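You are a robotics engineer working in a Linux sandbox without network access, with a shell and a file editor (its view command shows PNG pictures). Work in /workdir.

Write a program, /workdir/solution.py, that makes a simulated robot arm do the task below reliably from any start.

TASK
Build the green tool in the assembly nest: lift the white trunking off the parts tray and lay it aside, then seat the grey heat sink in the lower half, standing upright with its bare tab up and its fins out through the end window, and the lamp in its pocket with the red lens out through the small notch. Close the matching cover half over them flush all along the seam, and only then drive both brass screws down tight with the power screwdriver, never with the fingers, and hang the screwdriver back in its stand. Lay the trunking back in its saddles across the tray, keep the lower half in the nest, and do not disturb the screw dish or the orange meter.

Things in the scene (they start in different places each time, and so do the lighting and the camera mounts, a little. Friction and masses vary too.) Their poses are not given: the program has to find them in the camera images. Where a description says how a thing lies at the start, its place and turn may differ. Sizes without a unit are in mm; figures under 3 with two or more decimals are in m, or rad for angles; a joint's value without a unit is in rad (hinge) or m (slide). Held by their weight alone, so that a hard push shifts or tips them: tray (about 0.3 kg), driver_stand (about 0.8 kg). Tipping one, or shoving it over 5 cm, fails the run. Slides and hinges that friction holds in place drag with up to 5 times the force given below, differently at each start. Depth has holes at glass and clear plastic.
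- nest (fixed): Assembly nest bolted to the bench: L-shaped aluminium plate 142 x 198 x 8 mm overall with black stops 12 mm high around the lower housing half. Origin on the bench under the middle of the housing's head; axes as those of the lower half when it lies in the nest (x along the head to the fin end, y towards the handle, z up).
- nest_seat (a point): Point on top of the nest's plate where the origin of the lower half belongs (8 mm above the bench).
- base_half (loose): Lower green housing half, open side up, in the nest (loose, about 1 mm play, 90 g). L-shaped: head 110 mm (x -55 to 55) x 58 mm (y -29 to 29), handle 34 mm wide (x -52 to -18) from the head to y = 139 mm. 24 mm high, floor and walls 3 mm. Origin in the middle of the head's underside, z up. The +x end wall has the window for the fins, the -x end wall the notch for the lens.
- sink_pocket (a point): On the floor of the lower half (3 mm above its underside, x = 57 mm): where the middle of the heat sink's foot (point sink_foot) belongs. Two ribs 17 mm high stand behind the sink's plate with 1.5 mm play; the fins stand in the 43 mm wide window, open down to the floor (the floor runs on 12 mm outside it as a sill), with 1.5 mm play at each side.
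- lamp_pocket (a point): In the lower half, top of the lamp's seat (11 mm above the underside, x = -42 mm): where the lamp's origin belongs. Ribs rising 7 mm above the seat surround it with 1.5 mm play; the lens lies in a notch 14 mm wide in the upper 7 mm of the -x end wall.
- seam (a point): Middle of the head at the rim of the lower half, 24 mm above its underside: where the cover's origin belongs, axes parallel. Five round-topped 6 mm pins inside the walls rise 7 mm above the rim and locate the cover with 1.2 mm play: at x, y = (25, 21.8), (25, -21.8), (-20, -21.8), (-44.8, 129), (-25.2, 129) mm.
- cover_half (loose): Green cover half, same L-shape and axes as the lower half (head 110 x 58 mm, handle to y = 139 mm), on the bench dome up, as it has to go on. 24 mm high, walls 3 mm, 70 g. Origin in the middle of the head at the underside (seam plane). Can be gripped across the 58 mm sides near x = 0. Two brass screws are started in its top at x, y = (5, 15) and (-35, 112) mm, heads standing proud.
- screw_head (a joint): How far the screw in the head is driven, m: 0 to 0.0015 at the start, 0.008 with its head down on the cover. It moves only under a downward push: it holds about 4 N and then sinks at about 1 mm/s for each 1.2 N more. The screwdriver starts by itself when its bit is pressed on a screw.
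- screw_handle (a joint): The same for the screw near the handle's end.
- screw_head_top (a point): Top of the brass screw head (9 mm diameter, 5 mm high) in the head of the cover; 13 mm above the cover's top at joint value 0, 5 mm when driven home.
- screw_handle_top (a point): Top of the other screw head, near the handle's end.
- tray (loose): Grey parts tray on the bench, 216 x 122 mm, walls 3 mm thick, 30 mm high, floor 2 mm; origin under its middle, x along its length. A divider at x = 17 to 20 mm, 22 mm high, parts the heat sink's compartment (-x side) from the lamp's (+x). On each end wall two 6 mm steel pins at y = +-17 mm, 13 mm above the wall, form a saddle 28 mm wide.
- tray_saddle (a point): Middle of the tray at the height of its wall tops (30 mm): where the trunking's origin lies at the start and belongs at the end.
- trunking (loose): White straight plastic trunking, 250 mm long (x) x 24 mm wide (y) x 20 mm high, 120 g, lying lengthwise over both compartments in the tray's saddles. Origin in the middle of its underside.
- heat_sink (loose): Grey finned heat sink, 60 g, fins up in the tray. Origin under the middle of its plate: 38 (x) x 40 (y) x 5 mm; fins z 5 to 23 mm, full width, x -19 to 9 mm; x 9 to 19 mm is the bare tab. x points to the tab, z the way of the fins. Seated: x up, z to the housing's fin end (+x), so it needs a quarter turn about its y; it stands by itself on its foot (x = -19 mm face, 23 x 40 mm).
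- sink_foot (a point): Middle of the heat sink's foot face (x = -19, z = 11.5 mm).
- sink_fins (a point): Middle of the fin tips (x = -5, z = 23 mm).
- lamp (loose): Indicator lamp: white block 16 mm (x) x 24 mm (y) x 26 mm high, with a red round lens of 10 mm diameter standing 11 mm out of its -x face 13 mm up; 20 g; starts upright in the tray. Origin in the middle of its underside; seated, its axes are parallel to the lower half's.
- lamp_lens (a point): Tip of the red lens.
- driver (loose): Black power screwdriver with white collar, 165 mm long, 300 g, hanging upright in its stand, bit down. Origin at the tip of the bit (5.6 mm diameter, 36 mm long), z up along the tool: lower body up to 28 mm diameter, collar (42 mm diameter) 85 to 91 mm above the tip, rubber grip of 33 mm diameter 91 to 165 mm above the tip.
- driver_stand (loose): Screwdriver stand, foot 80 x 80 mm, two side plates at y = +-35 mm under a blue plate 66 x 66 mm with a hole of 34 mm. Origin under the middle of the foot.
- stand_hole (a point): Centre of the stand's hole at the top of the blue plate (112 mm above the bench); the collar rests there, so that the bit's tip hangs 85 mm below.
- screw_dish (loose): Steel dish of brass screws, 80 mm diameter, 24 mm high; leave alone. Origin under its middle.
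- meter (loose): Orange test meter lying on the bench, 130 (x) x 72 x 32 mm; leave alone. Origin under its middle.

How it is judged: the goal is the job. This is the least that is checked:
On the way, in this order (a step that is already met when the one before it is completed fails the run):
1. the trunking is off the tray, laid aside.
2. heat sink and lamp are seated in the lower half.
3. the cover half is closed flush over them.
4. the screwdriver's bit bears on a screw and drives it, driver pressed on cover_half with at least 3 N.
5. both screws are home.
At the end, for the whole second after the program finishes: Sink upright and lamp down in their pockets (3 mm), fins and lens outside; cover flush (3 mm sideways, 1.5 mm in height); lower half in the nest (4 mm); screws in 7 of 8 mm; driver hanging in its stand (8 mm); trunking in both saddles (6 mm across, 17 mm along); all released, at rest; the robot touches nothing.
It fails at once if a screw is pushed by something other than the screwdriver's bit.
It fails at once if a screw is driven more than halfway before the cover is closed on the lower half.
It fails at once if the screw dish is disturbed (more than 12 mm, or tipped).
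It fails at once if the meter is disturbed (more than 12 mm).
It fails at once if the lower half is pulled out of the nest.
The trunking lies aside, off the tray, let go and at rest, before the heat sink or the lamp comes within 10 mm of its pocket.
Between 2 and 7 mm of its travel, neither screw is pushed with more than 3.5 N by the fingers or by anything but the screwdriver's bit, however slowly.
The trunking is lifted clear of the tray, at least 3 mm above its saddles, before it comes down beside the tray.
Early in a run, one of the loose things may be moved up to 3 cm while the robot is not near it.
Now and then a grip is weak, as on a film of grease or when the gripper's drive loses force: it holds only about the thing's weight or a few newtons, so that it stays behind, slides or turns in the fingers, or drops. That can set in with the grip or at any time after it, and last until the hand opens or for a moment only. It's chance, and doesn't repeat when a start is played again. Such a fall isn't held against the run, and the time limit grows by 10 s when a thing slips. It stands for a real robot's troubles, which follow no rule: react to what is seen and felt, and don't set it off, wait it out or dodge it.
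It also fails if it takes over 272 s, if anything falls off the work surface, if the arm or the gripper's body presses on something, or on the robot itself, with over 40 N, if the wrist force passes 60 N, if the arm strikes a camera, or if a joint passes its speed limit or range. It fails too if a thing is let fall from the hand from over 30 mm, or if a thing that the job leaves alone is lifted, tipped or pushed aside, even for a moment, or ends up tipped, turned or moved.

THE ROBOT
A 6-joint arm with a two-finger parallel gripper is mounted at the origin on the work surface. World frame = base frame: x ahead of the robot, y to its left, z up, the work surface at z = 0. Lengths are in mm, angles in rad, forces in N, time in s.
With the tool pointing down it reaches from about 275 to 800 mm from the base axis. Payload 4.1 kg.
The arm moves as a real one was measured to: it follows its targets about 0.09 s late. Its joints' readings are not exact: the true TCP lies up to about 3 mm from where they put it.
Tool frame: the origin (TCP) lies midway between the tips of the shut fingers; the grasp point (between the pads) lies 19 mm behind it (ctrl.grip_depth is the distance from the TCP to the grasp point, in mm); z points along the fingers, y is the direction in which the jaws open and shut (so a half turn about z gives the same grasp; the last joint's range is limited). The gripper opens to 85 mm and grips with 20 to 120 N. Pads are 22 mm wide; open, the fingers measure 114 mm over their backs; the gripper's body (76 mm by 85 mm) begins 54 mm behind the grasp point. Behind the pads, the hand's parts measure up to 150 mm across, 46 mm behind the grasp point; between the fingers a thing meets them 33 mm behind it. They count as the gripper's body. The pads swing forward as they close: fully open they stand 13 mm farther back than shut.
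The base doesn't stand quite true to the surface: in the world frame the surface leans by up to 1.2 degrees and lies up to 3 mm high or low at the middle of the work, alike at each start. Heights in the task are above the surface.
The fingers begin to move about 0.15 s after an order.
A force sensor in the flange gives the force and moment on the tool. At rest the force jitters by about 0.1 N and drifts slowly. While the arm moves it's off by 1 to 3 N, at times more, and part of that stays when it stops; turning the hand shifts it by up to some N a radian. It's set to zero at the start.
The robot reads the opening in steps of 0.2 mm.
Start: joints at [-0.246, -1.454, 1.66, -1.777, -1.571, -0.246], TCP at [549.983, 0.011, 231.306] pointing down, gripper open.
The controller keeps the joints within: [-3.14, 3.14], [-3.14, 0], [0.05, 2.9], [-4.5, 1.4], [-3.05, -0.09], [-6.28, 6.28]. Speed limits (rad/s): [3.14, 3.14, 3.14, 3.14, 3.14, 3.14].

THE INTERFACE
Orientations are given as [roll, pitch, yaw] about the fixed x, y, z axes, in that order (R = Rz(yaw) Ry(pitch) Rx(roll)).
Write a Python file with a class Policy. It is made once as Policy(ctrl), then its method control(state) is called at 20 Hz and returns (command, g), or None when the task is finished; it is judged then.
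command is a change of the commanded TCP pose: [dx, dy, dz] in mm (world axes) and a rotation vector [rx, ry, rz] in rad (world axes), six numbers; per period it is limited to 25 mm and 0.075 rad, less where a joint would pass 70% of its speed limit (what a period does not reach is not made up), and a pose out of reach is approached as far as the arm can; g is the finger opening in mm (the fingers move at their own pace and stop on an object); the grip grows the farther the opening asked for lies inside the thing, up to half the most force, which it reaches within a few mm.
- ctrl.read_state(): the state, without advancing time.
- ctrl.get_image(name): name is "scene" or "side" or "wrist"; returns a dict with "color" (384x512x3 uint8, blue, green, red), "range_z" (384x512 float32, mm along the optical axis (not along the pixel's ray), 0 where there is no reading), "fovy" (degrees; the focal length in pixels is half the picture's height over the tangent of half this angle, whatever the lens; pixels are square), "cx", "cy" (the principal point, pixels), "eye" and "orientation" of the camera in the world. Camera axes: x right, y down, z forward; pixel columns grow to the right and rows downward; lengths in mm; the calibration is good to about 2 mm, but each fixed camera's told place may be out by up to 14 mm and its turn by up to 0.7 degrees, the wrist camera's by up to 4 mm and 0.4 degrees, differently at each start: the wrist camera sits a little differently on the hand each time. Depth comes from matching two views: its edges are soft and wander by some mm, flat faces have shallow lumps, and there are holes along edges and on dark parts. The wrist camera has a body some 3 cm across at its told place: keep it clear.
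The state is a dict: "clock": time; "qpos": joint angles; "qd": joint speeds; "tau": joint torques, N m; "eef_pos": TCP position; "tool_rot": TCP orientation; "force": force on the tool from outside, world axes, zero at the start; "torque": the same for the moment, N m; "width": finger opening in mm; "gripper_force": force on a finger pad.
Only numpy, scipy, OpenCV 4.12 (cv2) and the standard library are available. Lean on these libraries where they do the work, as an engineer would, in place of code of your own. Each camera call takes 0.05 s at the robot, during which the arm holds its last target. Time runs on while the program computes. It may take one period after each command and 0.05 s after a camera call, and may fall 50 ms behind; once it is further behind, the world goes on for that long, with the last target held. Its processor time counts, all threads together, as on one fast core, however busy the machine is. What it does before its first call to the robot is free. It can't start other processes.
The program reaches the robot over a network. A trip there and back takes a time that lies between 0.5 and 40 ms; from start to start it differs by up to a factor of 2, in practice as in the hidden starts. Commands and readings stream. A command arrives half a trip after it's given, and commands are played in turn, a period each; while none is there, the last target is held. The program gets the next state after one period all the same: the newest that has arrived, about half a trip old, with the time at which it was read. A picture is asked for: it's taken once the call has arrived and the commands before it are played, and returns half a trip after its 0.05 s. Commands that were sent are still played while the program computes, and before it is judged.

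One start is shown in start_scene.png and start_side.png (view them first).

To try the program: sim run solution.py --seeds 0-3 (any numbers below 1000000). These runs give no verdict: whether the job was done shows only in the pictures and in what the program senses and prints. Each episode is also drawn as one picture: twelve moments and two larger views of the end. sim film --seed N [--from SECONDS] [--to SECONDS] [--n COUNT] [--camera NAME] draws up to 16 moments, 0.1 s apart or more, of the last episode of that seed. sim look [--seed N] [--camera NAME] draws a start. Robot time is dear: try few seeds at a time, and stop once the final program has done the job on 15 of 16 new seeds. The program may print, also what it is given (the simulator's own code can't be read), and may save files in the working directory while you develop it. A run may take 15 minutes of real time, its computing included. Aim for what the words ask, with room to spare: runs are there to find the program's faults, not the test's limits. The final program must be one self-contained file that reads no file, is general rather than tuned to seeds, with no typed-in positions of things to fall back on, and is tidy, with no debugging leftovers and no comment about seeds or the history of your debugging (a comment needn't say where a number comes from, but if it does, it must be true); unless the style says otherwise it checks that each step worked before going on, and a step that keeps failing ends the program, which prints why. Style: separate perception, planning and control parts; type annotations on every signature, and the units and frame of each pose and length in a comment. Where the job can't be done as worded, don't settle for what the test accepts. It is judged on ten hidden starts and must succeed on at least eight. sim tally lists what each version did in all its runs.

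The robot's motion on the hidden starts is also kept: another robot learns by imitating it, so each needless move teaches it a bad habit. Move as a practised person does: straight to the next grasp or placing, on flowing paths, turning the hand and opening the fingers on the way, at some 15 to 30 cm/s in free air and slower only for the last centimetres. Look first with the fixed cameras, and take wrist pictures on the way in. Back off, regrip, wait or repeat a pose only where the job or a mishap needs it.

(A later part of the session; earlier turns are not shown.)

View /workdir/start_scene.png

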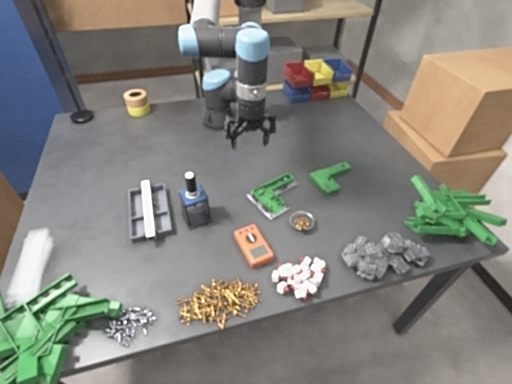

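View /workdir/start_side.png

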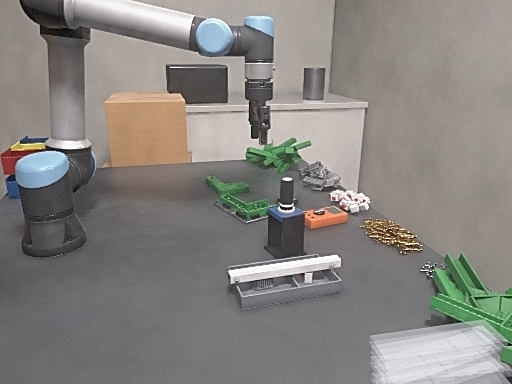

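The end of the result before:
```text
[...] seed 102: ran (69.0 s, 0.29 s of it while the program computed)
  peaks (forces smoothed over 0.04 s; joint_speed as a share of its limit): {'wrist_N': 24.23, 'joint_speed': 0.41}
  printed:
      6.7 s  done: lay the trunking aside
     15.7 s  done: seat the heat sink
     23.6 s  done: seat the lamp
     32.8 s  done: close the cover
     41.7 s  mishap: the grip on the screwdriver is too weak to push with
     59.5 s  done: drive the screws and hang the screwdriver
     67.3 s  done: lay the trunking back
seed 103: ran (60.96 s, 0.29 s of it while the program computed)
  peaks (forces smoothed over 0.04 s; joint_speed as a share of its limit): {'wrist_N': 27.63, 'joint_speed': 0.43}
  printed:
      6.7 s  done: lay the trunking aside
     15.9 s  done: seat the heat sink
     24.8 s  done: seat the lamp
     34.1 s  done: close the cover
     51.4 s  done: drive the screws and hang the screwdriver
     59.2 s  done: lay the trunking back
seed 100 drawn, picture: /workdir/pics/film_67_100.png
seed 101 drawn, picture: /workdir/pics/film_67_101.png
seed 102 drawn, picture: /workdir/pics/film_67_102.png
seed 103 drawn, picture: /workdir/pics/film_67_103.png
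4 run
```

```bash
cd /workdir && cat > dev/ends.py <<'E'
import sys,glob,cv2,numpy as np,os
t=[]
for s in sys.argv[1:]:
    f=max(glob.glob(f'/workdir/pics/film_*_{s}.png'),key=os.path.getmtime); im=cv2.imread(f)[675:]; cv2.putText(im,s,(10,50),0,1,(0,255,255),2); t.append(im)
cv2.imwrite('/workdir/pics/v.png',np.vstack([np.hstack(t[i:i+2]) for i in range(0,len(t),2)]))
E
python3 dev/ends.py 100 101 102 103; sim film --seed 102 --from 38 --to 58 --n 12 --camera side
```

View /workdir/pics/v.png

```text
picture: /workdir/pics/part_3_102.png
```

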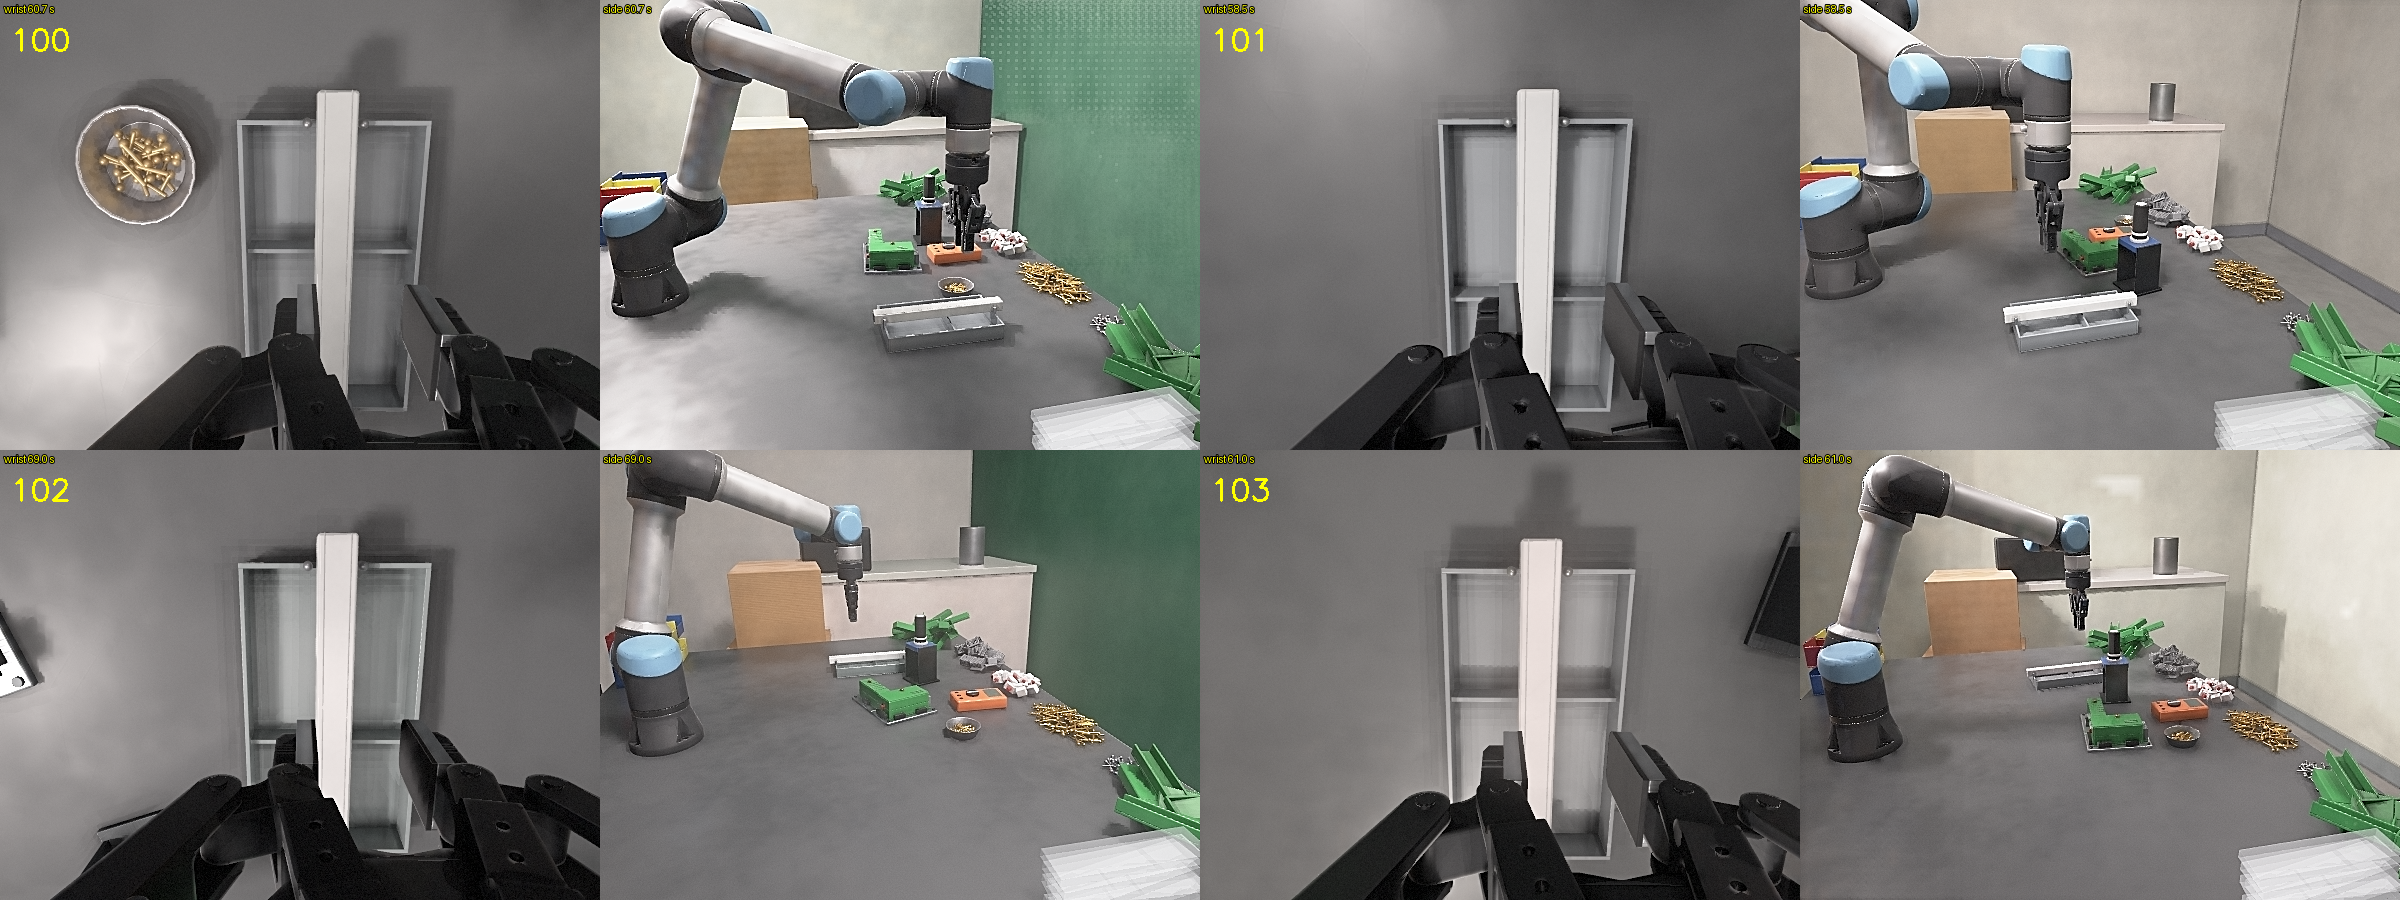

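```bash
cd /workdir && sim run solution.py --seeds 104-107 | grep -v "done: [sc]\|aside"; python3 dev/ends.py 104 105 106 107
```

View /workdir/pics/v.png

```text
seed 104: ran (62.26 s, 0.29 s of it while the program computed)
  peaks (forces smoothed over 0.04 s; joint_speed as a share of its limit): {'wrist_N': 27.23, 'joint_speed': 0.43}
  printed:
     52.3 s  done: drive the screws and hang the screwdriver
     60.5 s  done: lay the trunking back
seed 105: ran (60.89 s, 0.28 s of it while the program computed)
  peaks (forces smoothed over 0.04 s; joint_speed as a share of its limit): {'wrist_N': 27.19, 'joint_speed': 0.38}
  printed:
     34.7 s  mishap: the grip on the screwdriver is weak
     51.3 s  done: drive the screws and hang the screwdriver
     59.2 s  done: lay the trunking back
seed 106: ran (59.52 s, 0.26 s of it while the program computed)
  peaks (forces smoothed over 0.04 s; joint_speed as a share of its limit): {'wrist_N': 28.13, 'joint_speed': 0.51}
  printed:
     49.1 s  done: drive the screws and hang the screwdriver
     57.8 s  done: lay the trunking back
seed 107: ran (61.05 s, 0.35 s of it while the program computed)
  peaks (forces smoothed over 0.04 s; joint_speed as a share of its limit): {'wrist_N': 28.3, 'joint_speed': 0.45}
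  printed:
     51.1 s  done: drive the screws and hang the screwdriver
     59.3 s  done: lay the trunking back
seed 104 drawn, picture: /workdir/pics/film_71_104.png
seed 105 drawn, picture: /workdir/pics/film_71_105.png
seed 106 drawn, picture: /workdir/pics/film_71_106.png
seed 107 drawn, picture: /workdir/pics/film_71_107.png
4 run
```

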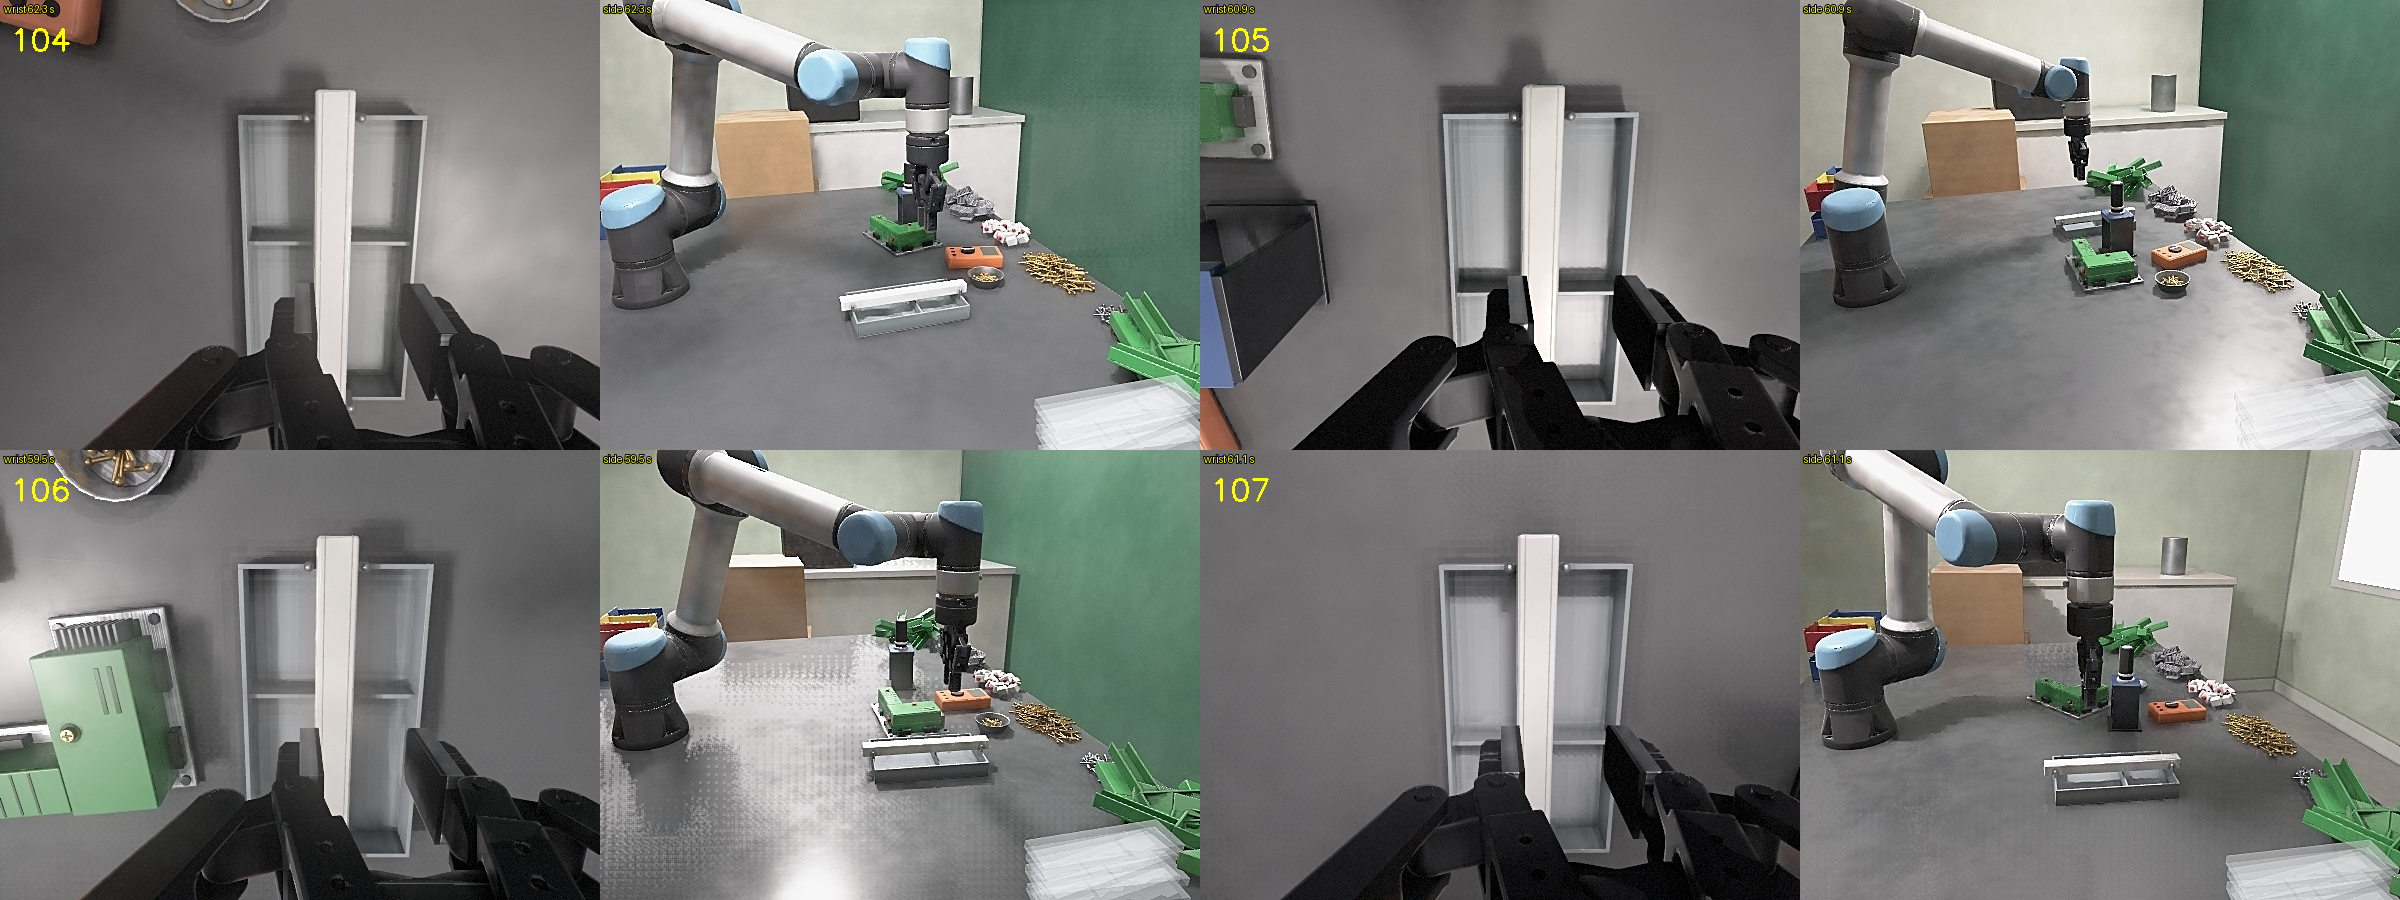

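```bash
cd /workdir && sim run solution.py --seeds 108-111 | grep -v "done: [sc]\|aside"; python3 dev/ends.py 108 109 110 111
```

View /workdir/pics/v.png

```text
seed 108: ran (60.12 s, 0.26 s of it while the program computed)
  peaks (forces smoothed over 0.04 s; joint_speed as a share of its limit): {'wrist_N': 25.64, 'joint_speed': 0.45}
  printed:
     18.5 s  mishap: the grip on the lamp is weak
     51.0 s  done: drive the screws and hang the screwdriver
     58.4 s  done: lay the trunking back
seed 109: ran (65.07 s, 0.26 s of it while the program computed)
  peaks (forces smoothed over 0.04 s; joint_speed as a share of its limit): {'wrist_N': 26.99, 'joint_speed': 0.43}
  printed:
     55.3 s  done: drive the screws and hang the screwdriver
     63.4 s  done: lay the trunking back
seed 110: ran (59.22 s, 0.26 s of it while the program computed)
  peaks (forces smoothed over 0.04 s; joint_speed as a share of its limit): {'wrist_N': 27.4, 'joint_speed': 0.4}
  printed:
     49.1 s  done: drive the screws and hang the screwdriver
     57.5 s  done: lay the trunking back
seed 111: ran (65.69 s, 0.28 s of it while the program computed)
  peaks (forces smoothed over 0.04 s; joint_speed as a share of its limit): {'wrist_N': 30.6, 'joint_speed': 0.4}
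  printed:
     29.2 s  mishap: the grip on the cover is weak
     56.5 s  done: drive the screws and hang the screwdriver
     64.0 s  done: lay the trunking back
seed 108 drawn, picture: /workdir/pics/film_75_108.png
seed 109 drawn, picture: /workdir/pics/film_75_109.png
seed 110 drawn, picture: /workdir/pics/film_75_110.png
seed 111 drawn, picture: /workdir/pics/film_75_111.png
4 run
```

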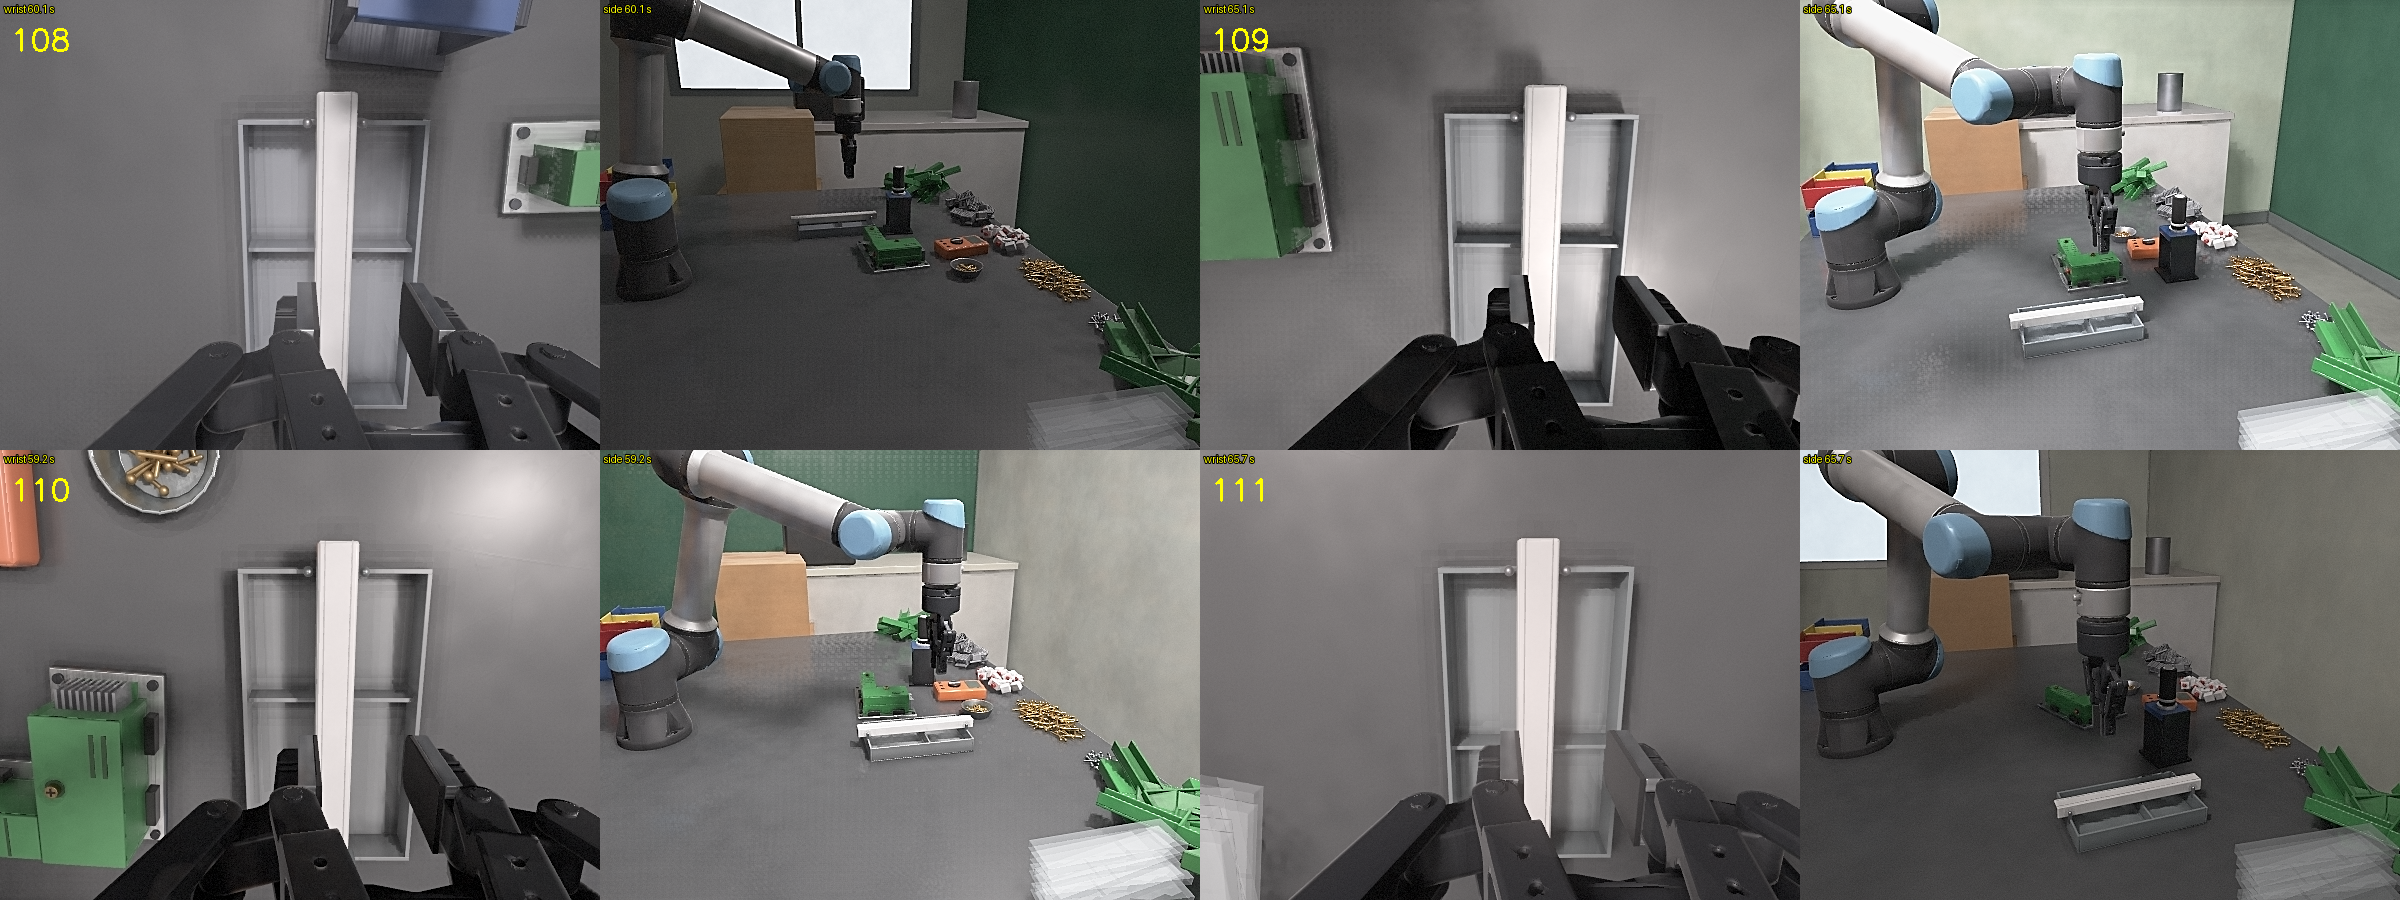

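```bash
cd /workdir && sim run solution.py --seeds 112-115 | grep -v "done: [sc]\|aside"; python3 dev/ends.py 112 113 114 115; sim tally; md5sum solution.py
```

View /workdir/pics/v.png

```text
seed 112: ran (59.88 s, 0.17 s of it while the program computed)
  peaks (forces smoothed over 0.04 s; joint_speed as a share of its limit): {'wrist_N': 26.89, 'joint_speed': 0.46}
  printed:
     50.5 s  done: drive the screws and hang the screwdriver
     58.2 s  done: lay the trunking back
seed 113: ran (60.67 s, 0.23 s of it while the program computed)
  peaks (forces smoothed over 0.04 s; joint_speed as a share of its limit): {'wrist_N': 28.7, 'joint_speed': 0.37}
  printed:
     50.7 s  done: drive the screws and hang the screwdriver
     59.0 s  done: lay the trunking back
seed 114: ran (60.33 s, 0.33 s of it while the program computed)
  peaks (forces smoothed over 0.04 s; joint_speed as a share of its limit): {'wrist_N': 27.2, 'joint_speed': 0.42}
  printed:
     50.5 s  done: drive the screws and hang the screwdriver
     58.6 s  done: lay the trunking back
seed 115: ran (63.58 s, 0.18 s of it while the program computed)
  peaks (forces smoothed over 0.04 s; joint_speed as a share of its limit): {'wrist_N': 27.75, 'joint_speed': 0.4}
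  printed:
     19.7 s  mishap: the grip on the lamp is weak
     54.5 s  done: drive the screws and hang the screwdriver
     61.9 s  done: lay the trunking back
seed 112 drawn, picture: /workdir/pics/film_79_112.png
seed 113 drawn, picture: /workdir/pics/film_79_113.png
seed 114 drawn, picture: /workdir/pics/film_79_114.png
seed 115 drawn, picture: /workdir/pics/film_79_115.png
4 run
versions 1-5: 26 runs
version 6, dev/run.py: 2 runs, on seeds 1-2; peak wrist force 28 N, highest fall 0 mm, largest shift of a thing to be left alone 0 mm
version 7, dev/run.py: 4 runs, on seeds 2,9,16-17; peak wrist force 42 N, highest fall 0 mm, largest shift of a thing to be left alone 0 mm
version 8, dev/run.py: 4 runs, on seeds 0,3-4,11; peak wrist force 28 N, highest fall 0 mm, largest shift of a thing to be left alone 0 mm
version 9, dev/run.py: 4 runs, on seeds 5-8; peak wrist force 52 N, highest fall 99 mm, largest shift of a thing to be left alone 0 mm
version 10, dev/run.py: 4 runs, on seeds 5-8; peak wrist force 63 N, highest fall 331 mm, largest shift of a thing to be left alone 0 mm
version 11, dev/run.py: 3 runs, on seeds 6-8; peak wrist force 60 N, highest fall 40 mm, largest shift of a thing to be left alone 0 mm
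version 12, dev/run.py: 2 runs, on seeds 7-8; peak wrist force 28 N, highest fall 34 mm, largest shift of a thing to be left alone 0 mm
version 13, dev/run.py: 2 runs, on seeds 7,11; peak wrist force 28 N, highest fall 46 mm, largest shift of a thing to be left alone 0 mm
version 14, dev/run.py: 4 runs, on seeds 12-15; peak wrist force 29 N, highest fall 0 mm, largest shift of a thing to be left alone 0 mm
version 15, dev/run.py: 4 runs, on seeds 12,14-15,18; peak wrist force 29 N, highest fall 0 mm, largest shift of a thing to be left alone 0 mm
version 16, dev/run.py: 4 runs, on seeds 19-22; peak wrist force 29 N, highest fall 0 mm, largest shift of a thing to be left alone 0 mm
version 17, solution.py as it stands: 16 runs, on seeds 100-115; peak wrist force 31 N, highest fall 0 mm, largest shift of a thing to be left alone 0 mm
7ea8068721df79bf68c89840d7ff59d3  solution.py
```

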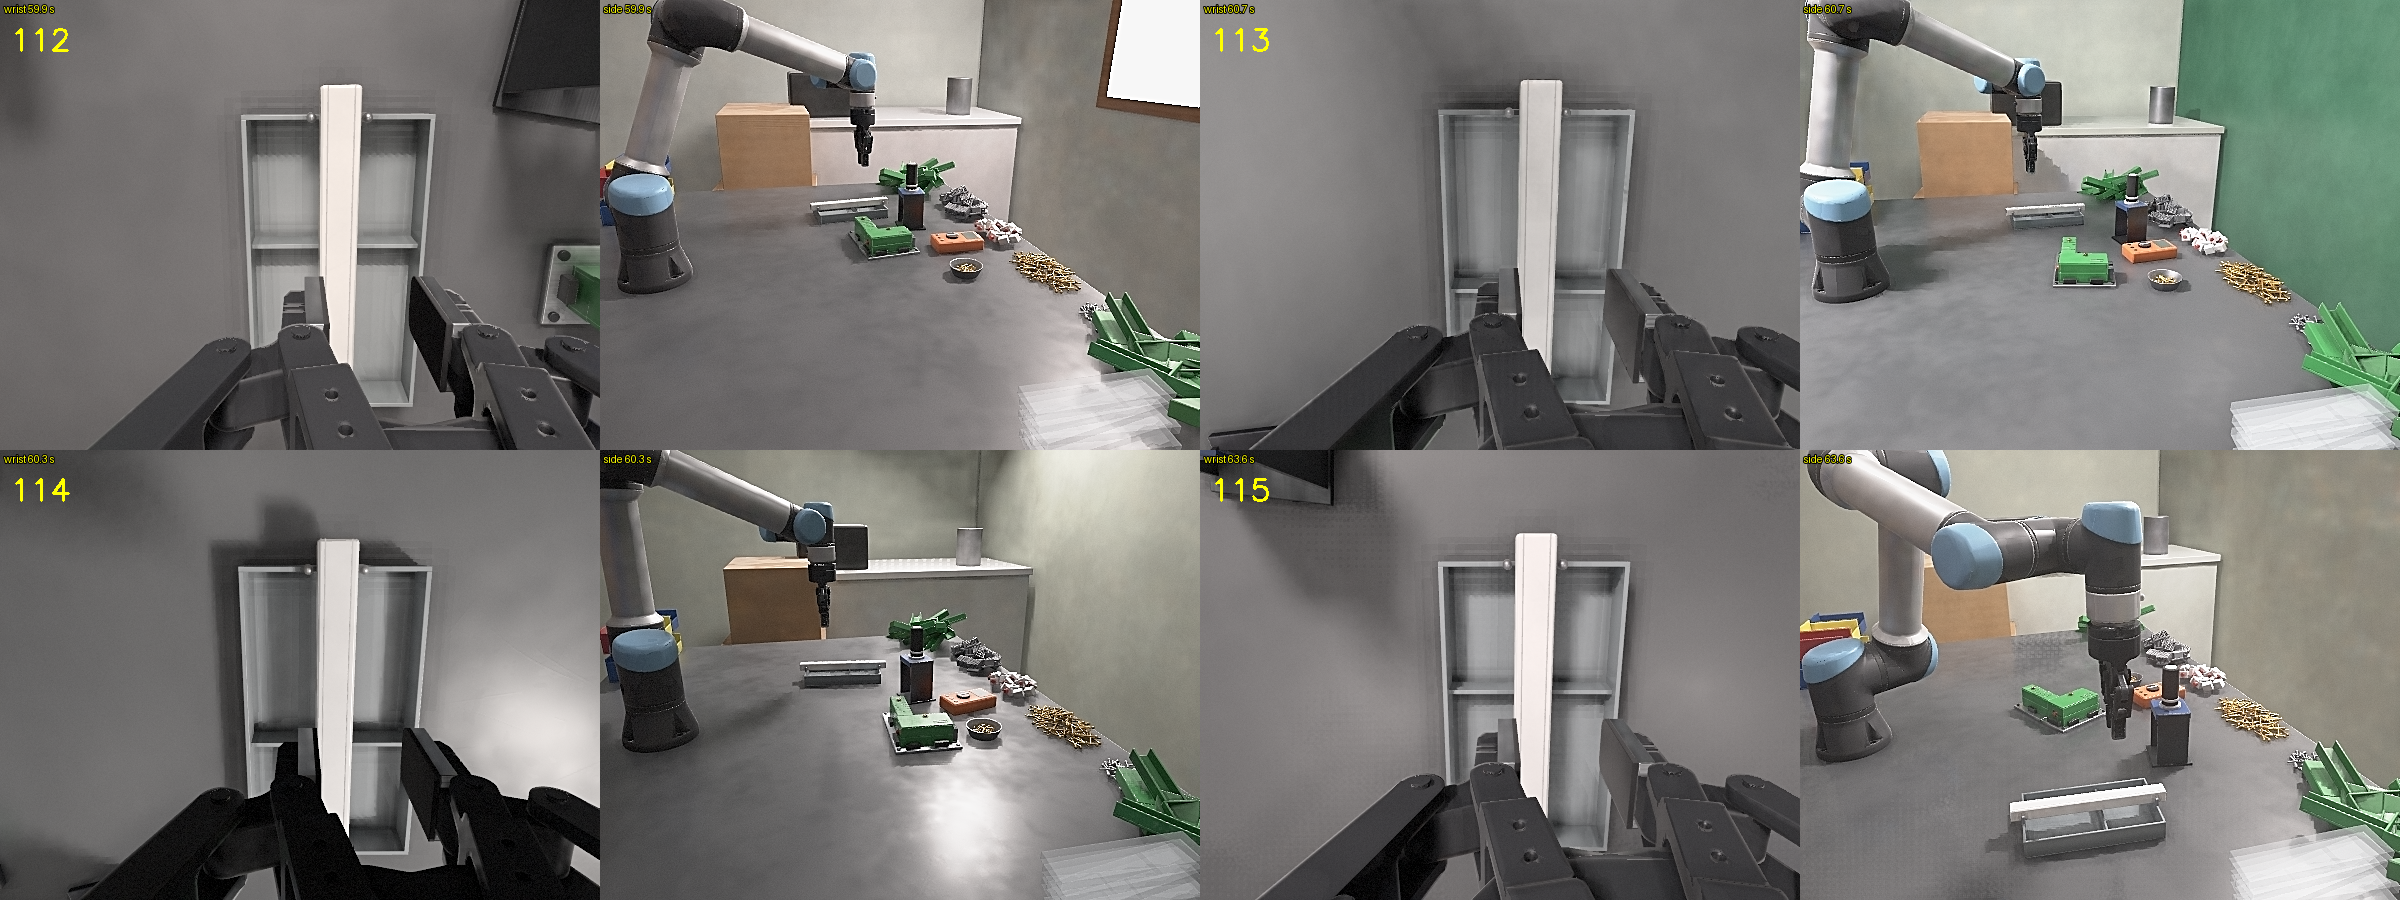

